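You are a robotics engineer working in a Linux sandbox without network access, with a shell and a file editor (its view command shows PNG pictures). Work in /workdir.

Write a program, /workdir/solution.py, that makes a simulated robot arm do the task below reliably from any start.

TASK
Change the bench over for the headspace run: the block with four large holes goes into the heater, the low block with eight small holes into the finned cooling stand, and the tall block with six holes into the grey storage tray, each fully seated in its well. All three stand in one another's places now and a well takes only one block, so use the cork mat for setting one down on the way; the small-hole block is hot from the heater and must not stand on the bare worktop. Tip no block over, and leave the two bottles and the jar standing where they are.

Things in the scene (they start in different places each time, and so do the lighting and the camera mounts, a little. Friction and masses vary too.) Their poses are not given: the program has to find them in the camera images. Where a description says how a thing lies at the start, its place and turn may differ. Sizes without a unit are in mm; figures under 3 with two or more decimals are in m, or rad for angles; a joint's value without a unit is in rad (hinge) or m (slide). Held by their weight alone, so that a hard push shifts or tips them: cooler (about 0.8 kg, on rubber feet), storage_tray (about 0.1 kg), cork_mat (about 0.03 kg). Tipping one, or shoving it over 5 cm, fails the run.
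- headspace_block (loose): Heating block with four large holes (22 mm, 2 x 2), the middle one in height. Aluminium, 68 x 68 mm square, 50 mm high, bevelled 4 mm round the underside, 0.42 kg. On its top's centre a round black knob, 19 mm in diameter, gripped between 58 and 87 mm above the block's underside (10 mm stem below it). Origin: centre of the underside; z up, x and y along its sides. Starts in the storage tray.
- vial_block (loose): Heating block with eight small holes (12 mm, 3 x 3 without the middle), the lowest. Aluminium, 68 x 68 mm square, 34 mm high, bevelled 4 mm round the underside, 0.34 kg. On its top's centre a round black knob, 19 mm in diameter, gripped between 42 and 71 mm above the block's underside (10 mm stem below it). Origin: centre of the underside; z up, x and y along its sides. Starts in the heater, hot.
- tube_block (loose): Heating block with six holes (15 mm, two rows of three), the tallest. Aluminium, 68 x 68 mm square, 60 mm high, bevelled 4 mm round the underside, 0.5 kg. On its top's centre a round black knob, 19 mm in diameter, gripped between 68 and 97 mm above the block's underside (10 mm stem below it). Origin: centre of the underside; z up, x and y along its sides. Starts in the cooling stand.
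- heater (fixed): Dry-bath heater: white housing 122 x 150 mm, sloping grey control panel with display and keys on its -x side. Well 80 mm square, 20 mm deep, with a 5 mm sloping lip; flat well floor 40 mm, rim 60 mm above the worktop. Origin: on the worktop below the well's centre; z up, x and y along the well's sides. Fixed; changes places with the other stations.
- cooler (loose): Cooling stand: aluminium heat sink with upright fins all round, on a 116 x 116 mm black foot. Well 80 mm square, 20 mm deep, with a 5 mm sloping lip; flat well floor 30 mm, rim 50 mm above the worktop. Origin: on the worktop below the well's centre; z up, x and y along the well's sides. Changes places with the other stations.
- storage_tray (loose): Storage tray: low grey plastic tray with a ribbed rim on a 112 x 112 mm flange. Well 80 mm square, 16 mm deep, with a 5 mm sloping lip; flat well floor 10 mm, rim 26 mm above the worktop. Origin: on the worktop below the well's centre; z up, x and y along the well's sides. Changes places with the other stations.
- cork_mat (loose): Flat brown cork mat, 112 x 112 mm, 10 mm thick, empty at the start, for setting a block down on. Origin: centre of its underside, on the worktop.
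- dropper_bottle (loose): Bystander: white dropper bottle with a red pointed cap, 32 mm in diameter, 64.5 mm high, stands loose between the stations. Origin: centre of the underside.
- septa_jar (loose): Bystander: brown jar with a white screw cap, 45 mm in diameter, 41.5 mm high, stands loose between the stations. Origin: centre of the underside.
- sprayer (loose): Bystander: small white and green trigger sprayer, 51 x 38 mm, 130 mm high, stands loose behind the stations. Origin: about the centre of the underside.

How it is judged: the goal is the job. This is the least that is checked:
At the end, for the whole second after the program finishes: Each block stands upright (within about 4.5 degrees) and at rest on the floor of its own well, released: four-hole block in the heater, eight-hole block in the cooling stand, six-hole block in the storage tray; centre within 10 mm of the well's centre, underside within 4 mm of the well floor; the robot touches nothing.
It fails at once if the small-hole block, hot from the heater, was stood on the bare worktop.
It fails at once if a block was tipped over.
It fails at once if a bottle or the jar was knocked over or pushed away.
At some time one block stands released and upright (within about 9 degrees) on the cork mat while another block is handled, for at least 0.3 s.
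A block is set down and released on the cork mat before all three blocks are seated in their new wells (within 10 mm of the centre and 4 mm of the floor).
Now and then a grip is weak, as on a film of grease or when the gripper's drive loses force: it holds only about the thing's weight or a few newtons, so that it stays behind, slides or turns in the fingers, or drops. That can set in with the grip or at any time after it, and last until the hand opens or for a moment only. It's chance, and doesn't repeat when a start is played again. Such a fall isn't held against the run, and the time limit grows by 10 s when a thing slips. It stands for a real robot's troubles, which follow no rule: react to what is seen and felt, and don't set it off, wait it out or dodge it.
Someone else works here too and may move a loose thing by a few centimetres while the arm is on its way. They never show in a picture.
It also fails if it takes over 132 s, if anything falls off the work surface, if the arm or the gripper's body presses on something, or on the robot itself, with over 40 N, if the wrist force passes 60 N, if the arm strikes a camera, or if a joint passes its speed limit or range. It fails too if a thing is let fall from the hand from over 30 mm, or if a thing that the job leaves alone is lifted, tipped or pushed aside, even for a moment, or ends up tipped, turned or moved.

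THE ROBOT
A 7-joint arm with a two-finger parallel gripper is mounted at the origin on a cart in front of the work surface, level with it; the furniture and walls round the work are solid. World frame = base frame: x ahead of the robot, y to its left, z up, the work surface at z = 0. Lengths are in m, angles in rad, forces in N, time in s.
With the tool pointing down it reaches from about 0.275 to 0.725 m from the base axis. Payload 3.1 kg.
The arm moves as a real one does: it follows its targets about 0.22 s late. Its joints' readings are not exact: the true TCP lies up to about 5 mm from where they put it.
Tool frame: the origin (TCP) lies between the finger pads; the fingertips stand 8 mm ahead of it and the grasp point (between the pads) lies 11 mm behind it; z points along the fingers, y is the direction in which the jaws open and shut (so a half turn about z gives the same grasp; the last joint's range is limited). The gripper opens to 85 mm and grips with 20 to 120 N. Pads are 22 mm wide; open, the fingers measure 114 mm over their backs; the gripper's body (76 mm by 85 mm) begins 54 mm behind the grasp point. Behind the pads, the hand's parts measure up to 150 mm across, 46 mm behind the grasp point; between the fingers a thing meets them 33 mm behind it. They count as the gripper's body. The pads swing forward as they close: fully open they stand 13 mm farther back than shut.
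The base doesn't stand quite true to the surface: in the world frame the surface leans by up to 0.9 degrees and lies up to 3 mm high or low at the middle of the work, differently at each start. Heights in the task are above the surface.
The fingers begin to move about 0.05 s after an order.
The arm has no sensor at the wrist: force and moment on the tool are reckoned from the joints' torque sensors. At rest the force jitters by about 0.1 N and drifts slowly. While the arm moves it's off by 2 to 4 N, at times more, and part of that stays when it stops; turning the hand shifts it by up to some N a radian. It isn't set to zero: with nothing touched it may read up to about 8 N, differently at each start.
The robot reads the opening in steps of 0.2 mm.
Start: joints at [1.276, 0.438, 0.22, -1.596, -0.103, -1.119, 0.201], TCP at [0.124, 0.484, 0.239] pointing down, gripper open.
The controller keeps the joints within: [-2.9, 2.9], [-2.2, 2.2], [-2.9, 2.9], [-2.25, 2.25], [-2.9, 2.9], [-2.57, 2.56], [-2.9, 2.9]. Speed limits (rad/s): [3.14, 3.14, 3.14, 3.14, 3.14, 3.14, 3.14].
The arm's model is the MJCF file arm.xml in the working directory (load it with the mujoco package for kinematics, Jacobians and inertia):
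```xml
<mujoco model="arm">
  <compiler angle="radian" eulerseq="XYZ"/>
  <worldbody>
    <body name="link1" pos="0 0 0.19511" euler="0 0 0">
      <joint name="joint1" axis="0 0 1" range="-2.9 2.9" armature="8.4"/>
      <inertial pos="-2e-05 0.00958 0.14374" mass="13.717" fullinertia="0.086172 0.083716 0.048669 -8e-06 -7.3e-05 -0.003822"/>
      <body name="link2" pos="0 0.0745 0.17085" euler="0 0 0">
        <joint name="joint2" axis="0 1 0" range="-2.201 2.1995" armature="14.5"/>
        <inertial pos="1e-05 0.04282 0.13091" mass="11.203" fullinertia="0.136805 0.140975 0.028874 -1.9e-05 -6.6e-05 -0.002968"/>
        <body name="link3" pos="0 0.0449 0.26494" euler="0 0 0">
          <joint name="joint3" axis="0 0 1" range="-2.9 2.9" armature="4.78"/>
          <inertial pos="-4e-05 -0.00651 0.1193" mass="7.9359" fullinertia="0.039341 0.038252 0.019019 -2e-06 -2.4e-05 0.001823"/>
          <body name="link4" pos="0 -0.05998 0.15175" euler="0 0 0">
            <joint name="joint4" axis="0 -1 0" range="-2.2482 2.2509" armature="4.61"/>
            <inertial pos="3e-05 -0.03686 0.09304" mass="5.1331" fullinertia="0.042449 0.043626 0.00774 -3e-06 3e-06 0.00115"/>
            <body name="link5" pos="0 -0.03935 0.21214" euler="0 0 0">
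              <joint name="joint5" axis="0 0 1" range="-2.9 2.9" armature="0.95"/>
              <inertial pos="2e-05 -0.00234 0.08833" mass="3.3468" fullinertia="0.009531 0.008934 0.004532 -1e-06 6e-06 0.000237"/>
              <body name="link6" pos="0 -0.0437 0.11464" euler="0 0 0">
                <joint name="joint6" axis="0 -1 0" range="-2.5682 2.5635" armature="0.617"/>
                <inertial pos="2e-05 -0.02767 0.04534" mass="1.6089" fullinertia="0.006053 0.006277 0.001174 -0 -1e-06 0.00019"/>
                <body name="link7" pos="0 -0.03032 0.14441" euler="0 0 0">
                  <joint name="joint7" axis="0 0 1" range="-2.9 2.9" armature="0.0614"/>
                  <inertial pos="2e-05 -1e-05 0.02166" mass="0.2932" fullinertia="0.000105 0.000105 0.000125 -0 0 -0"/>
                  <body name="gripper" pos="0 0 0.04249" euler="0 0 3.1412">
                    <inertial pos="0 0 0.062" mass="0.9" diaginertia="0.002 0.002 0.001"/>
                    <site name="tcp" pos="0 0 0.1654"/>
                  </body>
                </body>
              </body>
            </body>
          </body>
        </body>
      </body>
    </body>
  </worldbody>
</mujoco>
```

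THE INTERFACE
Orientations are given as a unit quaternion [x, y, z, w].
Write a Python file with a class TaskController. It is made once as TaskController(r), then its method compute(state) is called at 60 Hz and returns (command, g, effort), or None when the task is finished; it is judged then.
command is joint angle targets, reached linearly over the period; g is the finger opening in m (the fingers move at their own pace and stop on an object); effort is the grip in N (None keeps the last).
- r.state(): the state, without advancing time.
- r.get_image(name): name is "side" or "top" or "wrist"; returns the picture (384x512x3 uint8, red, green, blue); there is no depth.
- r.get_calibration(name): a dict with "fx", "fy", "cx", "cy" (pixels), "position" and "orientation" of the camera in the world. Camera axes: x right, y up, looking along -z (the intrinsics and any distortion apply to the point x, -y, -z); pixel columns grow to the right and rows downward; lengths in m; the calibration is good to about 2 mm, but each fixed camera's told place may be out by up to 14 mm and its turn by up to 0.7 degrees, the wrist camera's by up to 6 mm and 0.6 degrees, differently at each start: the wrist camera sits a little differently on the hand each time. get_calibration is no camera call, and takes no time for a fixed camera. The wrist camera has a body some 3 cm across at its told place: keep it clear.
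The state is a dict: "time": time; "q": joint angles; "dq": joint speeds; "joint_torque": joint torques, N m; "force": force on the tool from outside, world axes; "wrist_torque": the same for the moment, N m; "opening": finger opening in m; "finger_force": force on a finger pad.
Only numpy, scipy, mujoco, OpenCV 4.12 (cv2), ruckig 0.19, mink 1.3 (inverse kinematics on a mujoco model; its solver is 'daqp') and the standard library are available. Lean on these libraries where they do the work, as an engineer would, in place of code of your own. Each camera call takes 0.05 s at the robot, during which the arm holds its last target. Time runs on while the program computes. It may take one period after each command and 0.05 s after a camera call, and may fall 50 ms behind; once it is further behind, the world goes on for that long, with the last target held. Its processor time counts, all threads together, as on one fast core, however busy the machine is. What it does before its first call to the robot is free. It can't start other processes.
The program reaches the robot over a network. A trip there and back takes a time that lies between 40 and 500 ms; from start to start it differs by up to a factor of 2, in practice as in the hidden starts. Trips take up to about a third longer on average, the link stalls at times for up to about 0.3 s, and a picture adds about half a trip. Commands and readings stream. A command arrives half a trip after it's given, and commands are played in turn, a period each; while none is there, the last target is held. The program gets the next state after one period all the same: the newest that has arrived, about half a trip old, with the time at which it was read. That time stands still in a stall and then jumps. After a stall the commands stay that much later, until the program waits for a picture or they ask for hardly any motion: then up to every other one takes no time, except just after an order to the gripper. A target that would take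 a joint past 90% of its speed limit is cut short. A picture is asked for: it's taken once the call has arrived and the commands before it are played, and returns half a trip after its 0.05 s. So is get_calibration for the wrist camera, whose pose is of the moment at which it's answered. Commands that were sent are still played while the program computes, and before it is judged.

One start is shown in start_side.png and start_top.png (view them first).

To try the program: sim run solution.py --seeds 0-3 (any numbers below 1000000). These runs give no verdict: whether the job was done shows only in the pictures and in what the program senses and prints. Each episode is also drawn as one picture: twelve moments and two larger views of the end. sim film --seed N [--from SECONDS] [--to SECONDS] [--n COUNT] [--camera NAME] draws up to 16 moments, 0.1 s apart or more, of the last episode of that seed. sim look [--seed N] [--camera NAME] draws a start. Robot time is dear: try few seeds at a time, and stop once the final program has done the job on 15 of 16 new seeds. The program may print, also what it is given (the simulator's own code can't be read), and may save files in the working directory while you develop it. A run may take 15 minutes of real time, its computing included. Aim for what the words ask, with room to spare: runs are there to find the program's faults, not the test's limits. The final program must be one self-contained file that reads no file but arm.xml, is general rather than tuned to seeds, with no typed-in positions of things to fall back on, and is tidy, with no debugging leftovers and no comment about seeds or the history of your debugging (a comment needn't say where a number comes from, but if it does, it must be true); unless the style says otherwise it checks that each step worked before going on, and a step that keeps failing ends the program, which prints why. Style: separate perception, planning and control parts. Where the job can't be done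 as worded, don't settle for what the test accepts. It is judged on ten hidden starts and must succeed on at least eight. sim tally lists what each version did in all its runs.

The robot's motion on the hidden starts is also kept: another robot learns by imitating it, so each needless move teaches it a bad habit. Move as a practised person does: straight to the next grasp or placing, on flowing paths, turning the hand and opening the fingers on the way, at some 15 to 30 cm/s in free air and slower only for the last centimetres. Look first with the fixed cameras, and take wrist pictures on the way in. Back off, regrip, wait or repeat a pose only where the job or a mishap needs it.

View /workdir/start_side.png

View /workdir/start_top.png

```bash
cd /workdir; ls -la; sim --help; sim run --help; sim look --help; sim film --help; nproc; python -V
```

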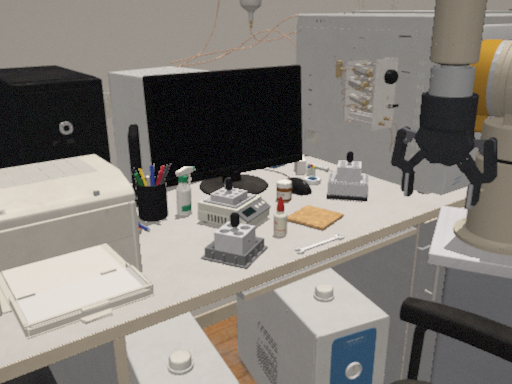

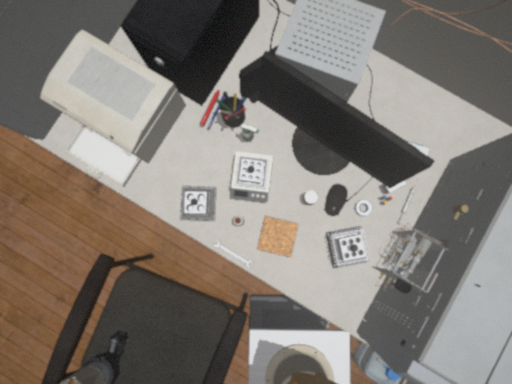

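```text
total 620
drwxr-xr-x  3 agent agent   4096 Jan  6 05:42 .
drwxr-xr-x 23 root  root    4096 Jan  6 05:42 ..
-rw-r--r--  1 agent agent   2438 Jan  1  1970 arm.xml
drwxr-xr-x  2 agent agent   4096 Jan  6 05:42 pics
-rw-r--r--  1 agent agent 308166 Jan  1  1970 start_side.png
-rw-r--r--  1 agent agent 306669 Jan  1  1970 start_top.png
usage: sim [-h] {run,look,film,tally} ...

positional arguments:
  {run,look,film,tally}

options:
  -h, --help            show this help message and exit
usage: sim run [-h] [--seeds SEEDS] [--film] program

positional arguments:
  program

options:
  -h, --help     show this help message and exit
  --seeds SEEDS
  --film
usage: sim look [-h] [--seed SEED] [--camera CAMERA]

options:
  -h, --help       show this help message and exit
  --seed SEED
  --camera CAMERA
usage: sim film [-h] [--seed SEED] [--from START] [--to STOP] [--n N]
                [--camera CAMERA]

options:
  -h, --help       show this help message and exit
  --seed SEED
  --from START
  --to STOP
  --n N
  --camera CAMERA
4
Python 3.13.15
```

```bash
cd /workdir; ls pics; sim tally; for s in 1 2 3; do sim look --seed $s; done; sim look --seed 1 --camera wrist; ls pics
```

```text
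no runs yet
picture: /workdir/pics/look_1.png
picture: /workdir/pics/look_2.png
picture: /workdir/pics/look_3.png
picture: /workdir/pics/look_4.png
look_1.png
look_2.png
look_3.png
look_4.png
```

View /workdir/pics/look_1.png

View /workdir/pics/look_2.png

View /workdir/pics/look_3.png

View /workdir/pics/look_4.png

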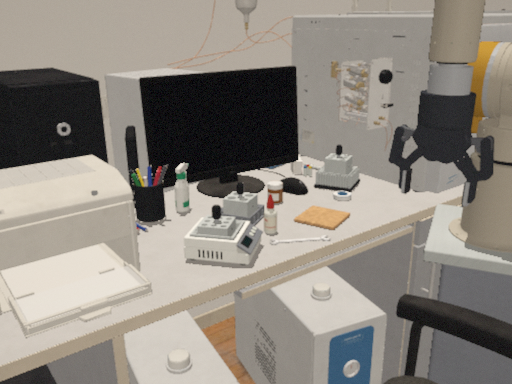

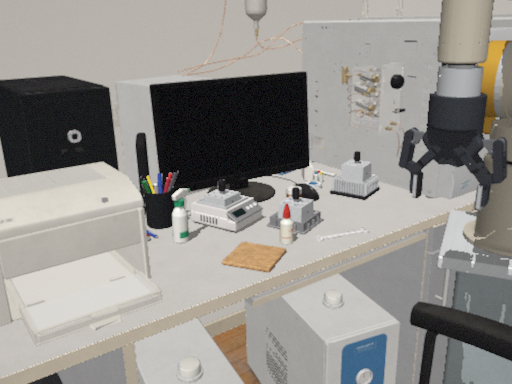

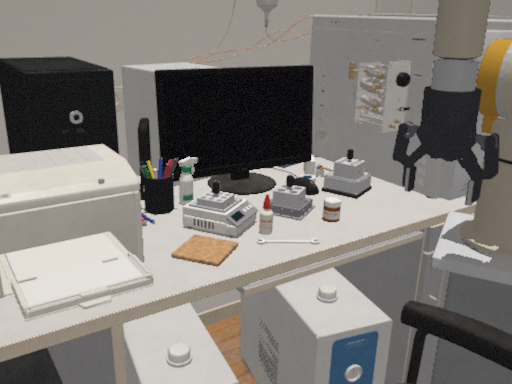

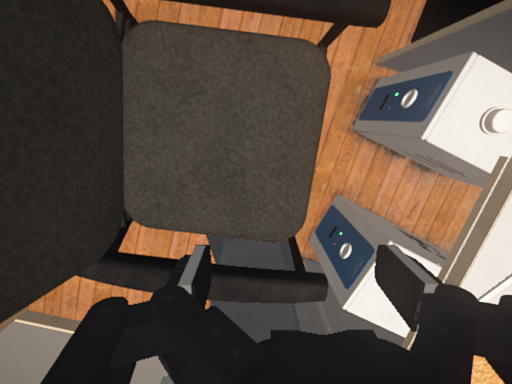

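```bash
cd /workdir; mkdir -p dev data; cat > dev/probe0.py <<'E'
import numpy as np, pickle, os, glob
class TaskController:
    def __init__(s,r):
        s.r=r
    def compute(s,st):
        r=s.r; d={'st':st}
        for n in ('top','side','wrist'):
            t=r.state()['time']
            d[n]=r.get_image(n); t1=r.state()['time']; d[n+'_c']=r.get_calibration(n)
            print(n,t,t1,r.state()['time'],d[n+'_c'])
        print(st)
        k=len(glob.glob('/workdir/data/s_*.pkl'))
        pickle.dump(d,open('/workdir/data/s_%02d_%d.pkl'%(k,os.getpid()),'wb'))
        return None
E
time sim run dev/probe0.py --seeds 0-1; ls data pics
```

```text
seed 0: ran (1.72 s)
  peaks (forces smoothed over 0.04 s; joint_speed as a share of its limit): {'wrist_N': 0.23, 'joint_speed': 0.0}
  printed:
    top 0.0 0.0917 0.0917 {'fx': 421.8182999722277, 'fy': 421.8182999722277, 'cx': 265.12316334046585, 'cy': 186.85327575521674, 'position': array([0.45788283, 0.11164525, 1.36810966]), 'orientation': array([-0.04275798,  0.03789168,  0.70716441, -0.70473717])}
    side 0.0917 0.2 0.2 {'fx': 504.4290444401908, 'fy': 504.4290444401908, 'cx': 259.97394953474975, 'cy': 195.91620289568448, 'position': array([0.06901277, 1.24160876, 0.4898236 ]), 'orientation': array([-0.1252946 ,  0.56406895,  0.79918701, -0.16561282])}
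    wrist 0.2 0.35 0.4083 {'fx': 276.31053677219415, 'fy': 276.31053677219415, 'cx': 253.88313742766832, 'cy': 194.09401035949736, 'position': array([0.11754726, 0.55914497, 0.37372914]), 'orientation': array([-0.13823773,  0.01835711, -0.12377484,  0.98246279])}
    {'time': 0.0, 'q': array([ 1.27637903,  0.43797242,  0.22063495, -1.59583561, -0.10169455,
           -1.11937979,  0.20130676]), 'dq': array([-0.00441222, -0.00144584, -0.00376582,  0.00094807, -0.00030078,
            0.00180392,  0.00038811]), 'joint_torque': array([ 8.37676084e-01, -8.93280238e+01, -2.92062205e+00,  3.01218452e+01,
           -1.33541482e+00, -4.04215025e-01, -8.16746785e-02]), 'force': array([ 1.75881366,  1.08138889, -1.66466809]), 'wrist_torque': array([ 0.14223756, -0.37095241, -0.09073764]), 'finger_force': 0.0, 'opening': 0.08536}
seed 1: ran (1.75 s)
  peaks (forces smoothed over 0.04 s; joint_speed as a share of its limit): {'wrist_N': 0.24, 'joint_speed': 0.0}
  printed:
    top 0.0 0.1083 0.1083 {'fx': 421.8182999722277, 'fy': 421.8182999722277, 'cx': 265.12316334046585, 'cy': 186.85327575521674, 'position': array([0.46423998, 0.11650925, 1.35603787]), 'orientation': array([-0.0270956 ,  0.02810699,  0.71322197, -0.69985016])}
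    side 0.1083 0.2417 0.2417 {'fx': 504.4290444401908, 'fy': 504.4290444401908, 'cx': 259.97394953474975, 'cy': 195.91620289568448, 'position': array([0.09296089, 1.25023277, 0.50685251]), 'orientation': array([-0.11003548,  0.56180421,  0.80331124, -0.16419279])}
    wrist 0.2417 0.375 0.425 {'fx': 276.31053677219415, 'fy': 276.31053677219415, 'cx': 253.88313742766832, 'cy': 194.09401035949736, 'position': array([0.11740874, 0.55917496, 0.37373641]), 'orientation': array([-0.13823992,  0.01836734, -0.12366044,  0.9824767 ])}
    {'time': 0.0, 'q': array([ 1.2765413 ,  0.43797725,  0.22066725, -1.59584019, -0.1016649 ,
           -1.1193931 ,  0.20129741]), 'dq': array([-0.0039786 , -0.00083199, -0.00086339,  0.00250739, -0.000187  ,
            0.00027717,  0.0006795 ]), 'joint_torque': array([-1.12087774e+00, -8.80616463e+01, -3.24780795e+00,  3.15509049e+01,
           -2.10949183e+00,  6.17639666e-01, -7.34619421e-02]), 'force': array([-0.47413354, -2.67011148, -0.47348421]), 'wrist_torque': array([-0.09987086,  0.02680843, -0.07804905]), 'finger_force': 0.0, 'opening': 0.08536}
2 run
data:
s_00_972.pkl
s_01_970.pkl

pics:
look_1.png
look_2.png
look_3.png
look_4.png

real	0m9.595s
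user	0m0.036s
sys	0m0.012s
```

```bash
cd /workdir; sed -i '/print(/d' dev/probe0.py; rm data/*; for s in $(seq 0 15); do sim run dev/probe0.py --seeds $s >/dev/null; mv data/s_*.pkl data/start$s.pkl; done; ls data
cat > dev/mont.py <<'E'
import pickle,cv2,numpy as np
from scipy.spatial.transform import Rotation as R
def proj(c,P):
    p=(P-c['position'])@R.from_quat(c['orientation']).as_matrix()
    return np.stack([c['cx']+c['fx']*p[...,0]/-p[...,2],c['cy']+c['fy']*p[...,1]/p[...,2]],-1)
ims=[]
for s in range(16):
    d=pickle.load(open(f'data/start{s}.pkl','rb'))
    X,Y=np.meshgrid(np.arange(.9,.2,-.00125),np.arange(.55,-.45,-.00125),indexing='ij')
    uv=proj(d['top_c'],np.stack([X,Y,0*X+.03],-1)).astype('f4')
    im=cv2.remap(d['top'],uv[...,0],uv[...,1],cv2.INTER_CUBIC)[...,::-1].copy()
    for x in np.arange(.3,.9,.1): cv2.putText(im,'%.1f'%x,(0,int((.9-x)/.00125)),0,.4,(0,0,255))
    for y in np.arange(-.4,.55,.1): cv2.putText(im,'|%.1f'%y,(int((.55-y)/.00125),550),0,.4,(0,0,255))
    ims.append(im)
for k in range(4):
    a=ims[4*k:4*k+4]
    cv2.imwrite(f'pics/m{k}.png',np.vstack([np.hstack(a[:2]),np.hstack(a[2:])]))
E
python dev/mont.py
```

View /workdir/pics/m0.png

View /workdir/pics/m1.png

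```text
start0.pkl
start1.pkl
start10.pkl
start11.pkl
start12.pkl
start13.pkl
start14.pkl
start15.pkl
start2.pkl
start3.pkl
start4.pkl
start5.pkl
start6.pkl
start7.pkl
start8.pkl
start9.pkl
```

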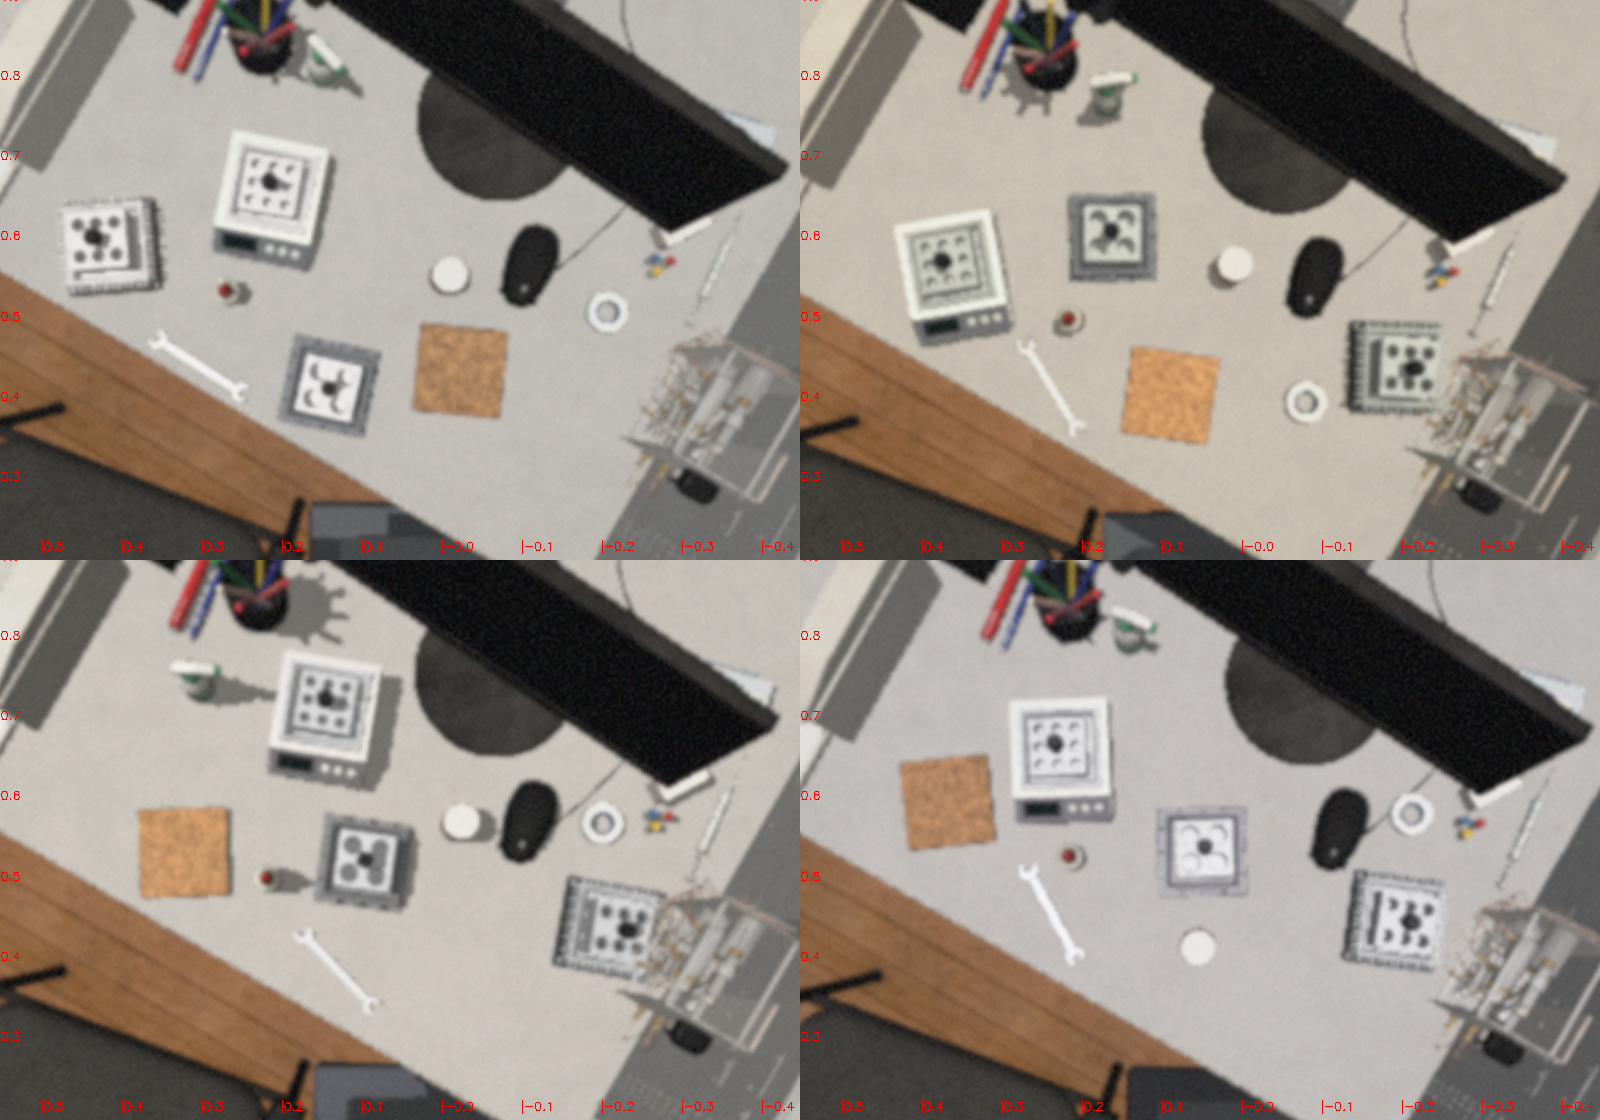

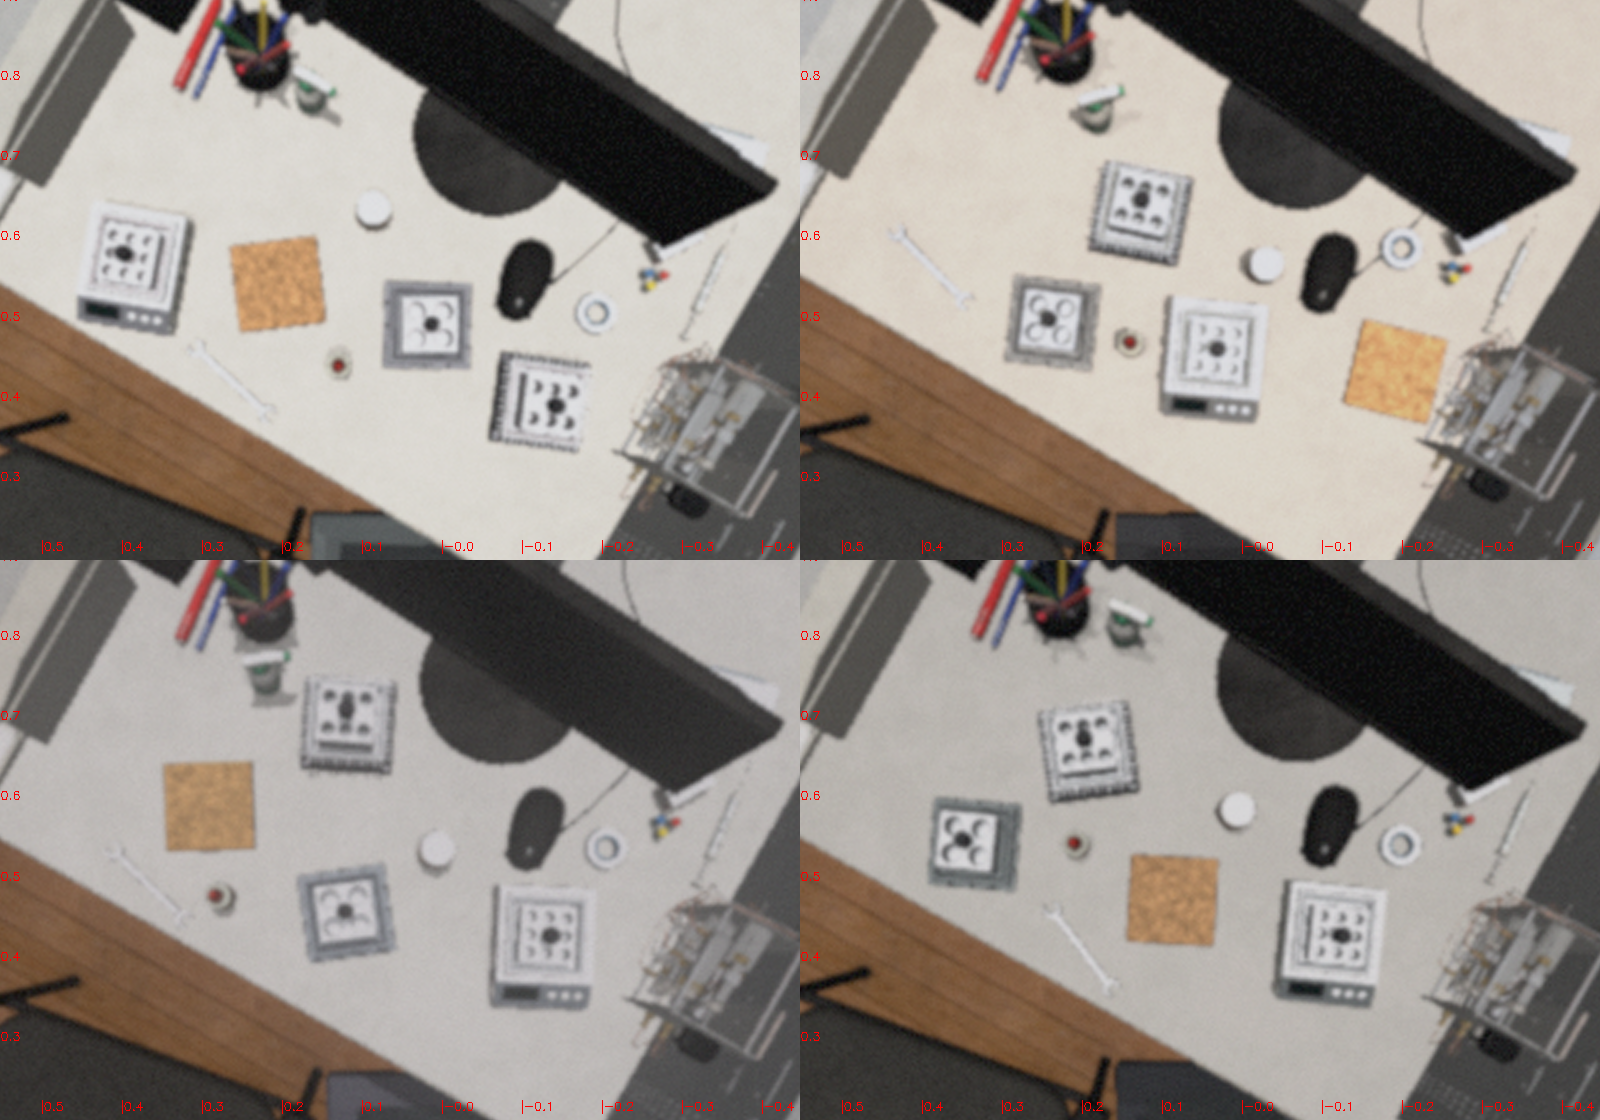

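View /workdir/pics/m2.png

View /workdir/pics/m3.png

```bash
cd /workdir; cat > dev/k.py <<'E'
import pickle,cv2,numpy as np,mujoco
from scipy.spatial.transform import Rotation as R
np.set_printoptions(precision=4,suppress=True)
m=mujoco.MjModel.from_xml_path('arm.xml');D=mujoco.MjData(m)
for s in range(8):
    d=pickle.load(open(f'data/start{s}.pkl','rb'))
    D.qpos[:]=d['st']['q'];mujoco.mj_kinematics(m,D)
    p=D.site_xpos[0];Rt=D.site_xmat[0].reshape(3,3);c=d['wrist_c']
    Rc=Rt.T@R.from_quat(c['orientation']).as_matrix()
    print(Rt.T@(c['position']-p),R.from_matrix(Rc).as_euler('xyz',degrees=True),c['fx'],c['cx'])
print(p,Rt,Rc,D.xpos,sep='\n')
d=pickle.load(open(f'data/start2.pkl','rb'))
cv2.imwrite('pics/a.png',np.hstack([cv2.resize(d['side'][0:260,230:470,::-1],None,fx=4,fy=4,interpolation=cv2.INTER_CUBIC),cv2.resize(d['top'][124:384,300:512,::-1],None,fx=4,fy=4,interpolation=cv2.INTER_CUBIC)]))
E
python dev/k.py
```

View /workdir/pics/a.png

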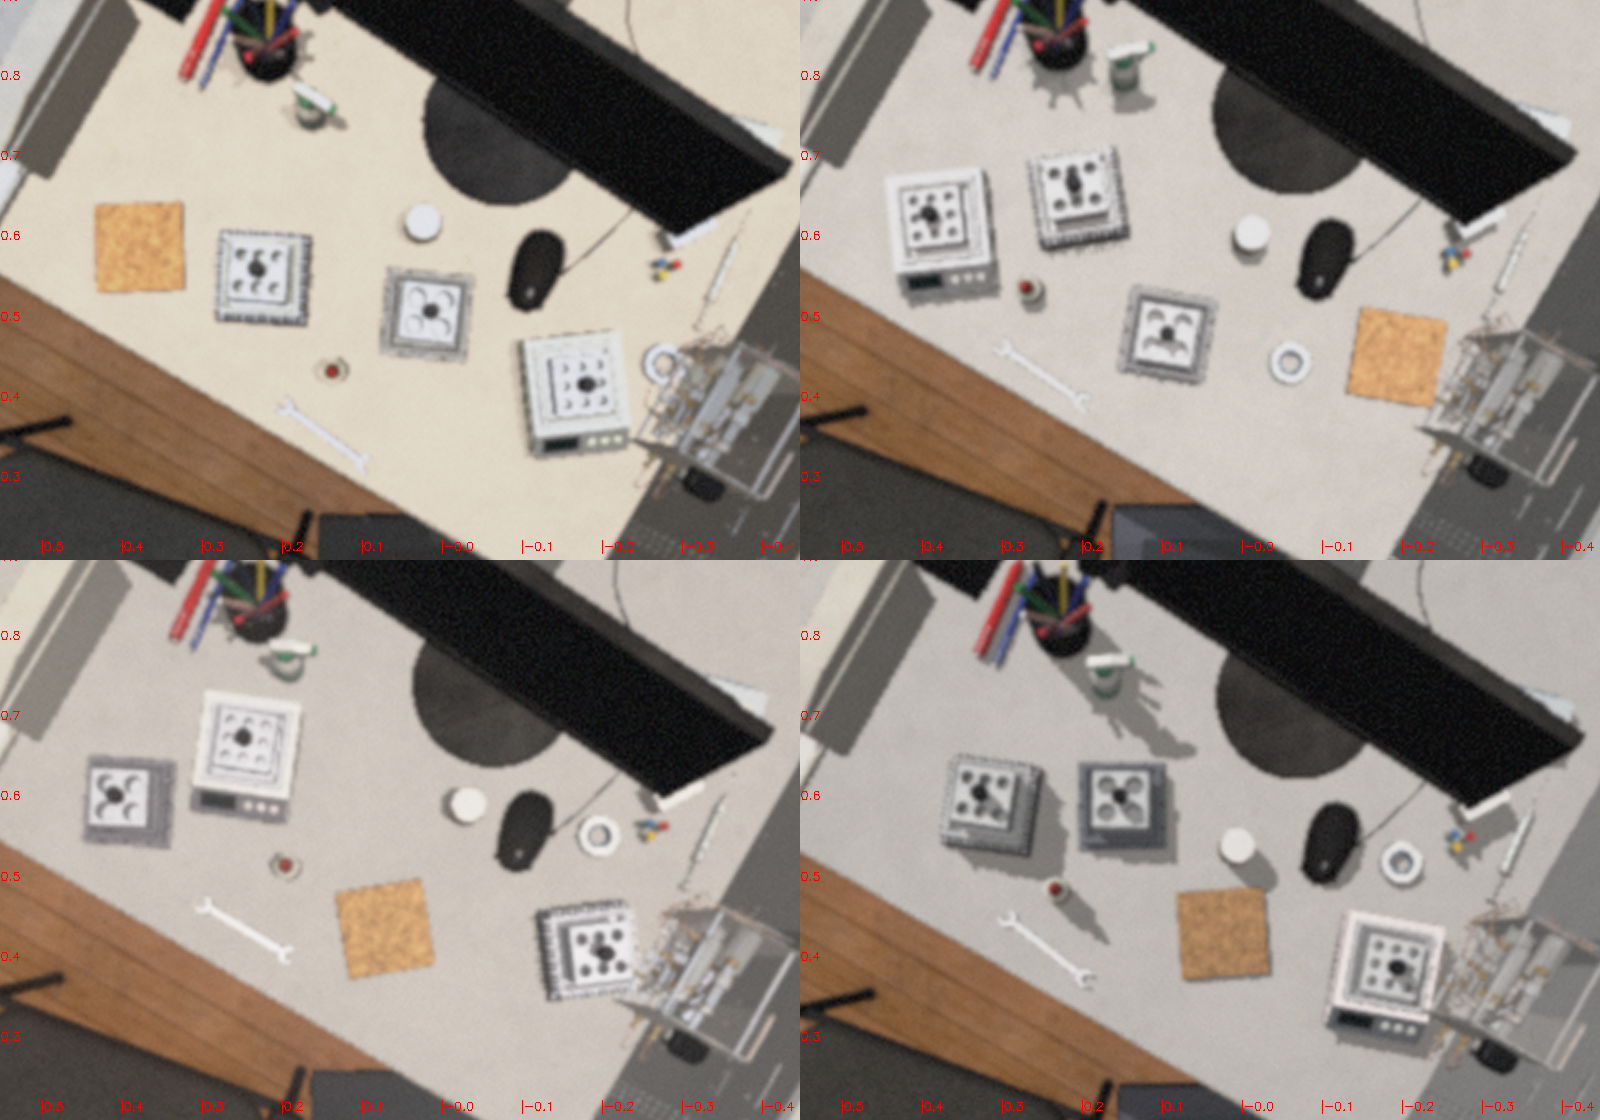

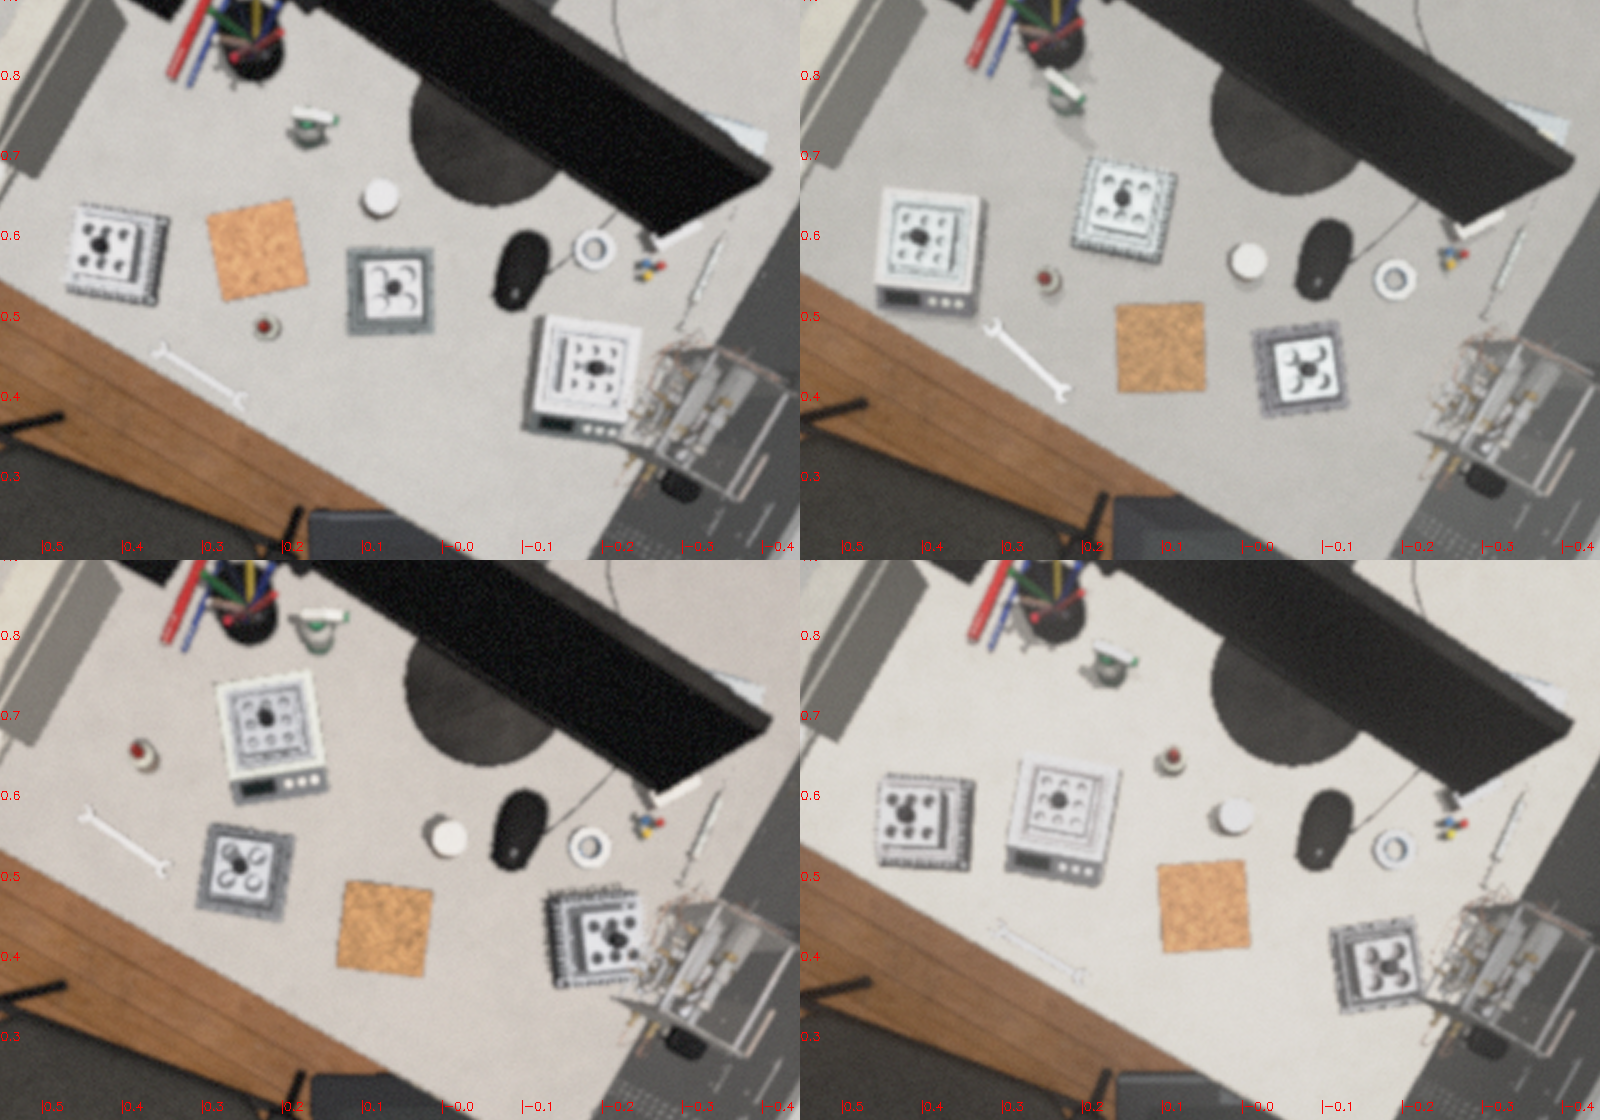

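```text
[ 0.0709 -0.0242 -0.1346] [163.993   -0.0246  90.0271] 276.31053677219415 253.88313742766832
[ 0.0709 -0.0242 -0.1346] [163.9942  -0.0254  90.025 ] 276.31053677219415 253.88313742766832
[ 0.0709 -0.0242 -0.1346] [163.9928  -0.0242  90.029 ] 276.31053677219415 253.88313742766832
[ 0.0709 -0.0242 -0.1346] [163.9912  -0.0236  90.0239] 276.31053677219415 253.88313742766832
[ 0.0711 -0.0243 -0.1348] [164.0183  -0.0304  90.027 ] 276.31053677219415 253.88313742766832
[ 0.0709 -0.0243 -0.1346] [163.9898  -0.0248  90.0227] 276.31053677219415 253.88313742766832
[ 0.0709 -0.0242 -0.1346] [163.9932  -0.0244  90.0282] 276.31053677219415 253.88313742766832
[ 0.071  -0.0242 -0.1347] [164.0106  -0.0277  90.0318] 276.31053677219415 253.88313742766832
[0.123  0.4835 0.2354]
[[ 0.2479  0.9688 -0.0036]
 [ 0.9688 -0.2479 -0.0072]
 [-0.0079 -0.0017 -1.    ]]
[[-0.0006  0.9613  0.2755]
 [ 1.      0.0004  0.0006]
 [ 0.0005  0.2755 -0.9613]]
[[ 0.      0.      0.    ]
 [ 0.      0.      0.1951]
 [-0.0713  0.0216  0.366 ]
 [-0.0811  0.1439  0.6051]
 [-0.0027  0.2008  0.7364]
 [ 0.0454  0.387   0.6387]
 [ 0.094   0.4875  0.5878]
 [ 0.1238  0.485   0.4433]
 [ 0.1236  0.4847  0.4008]]
```

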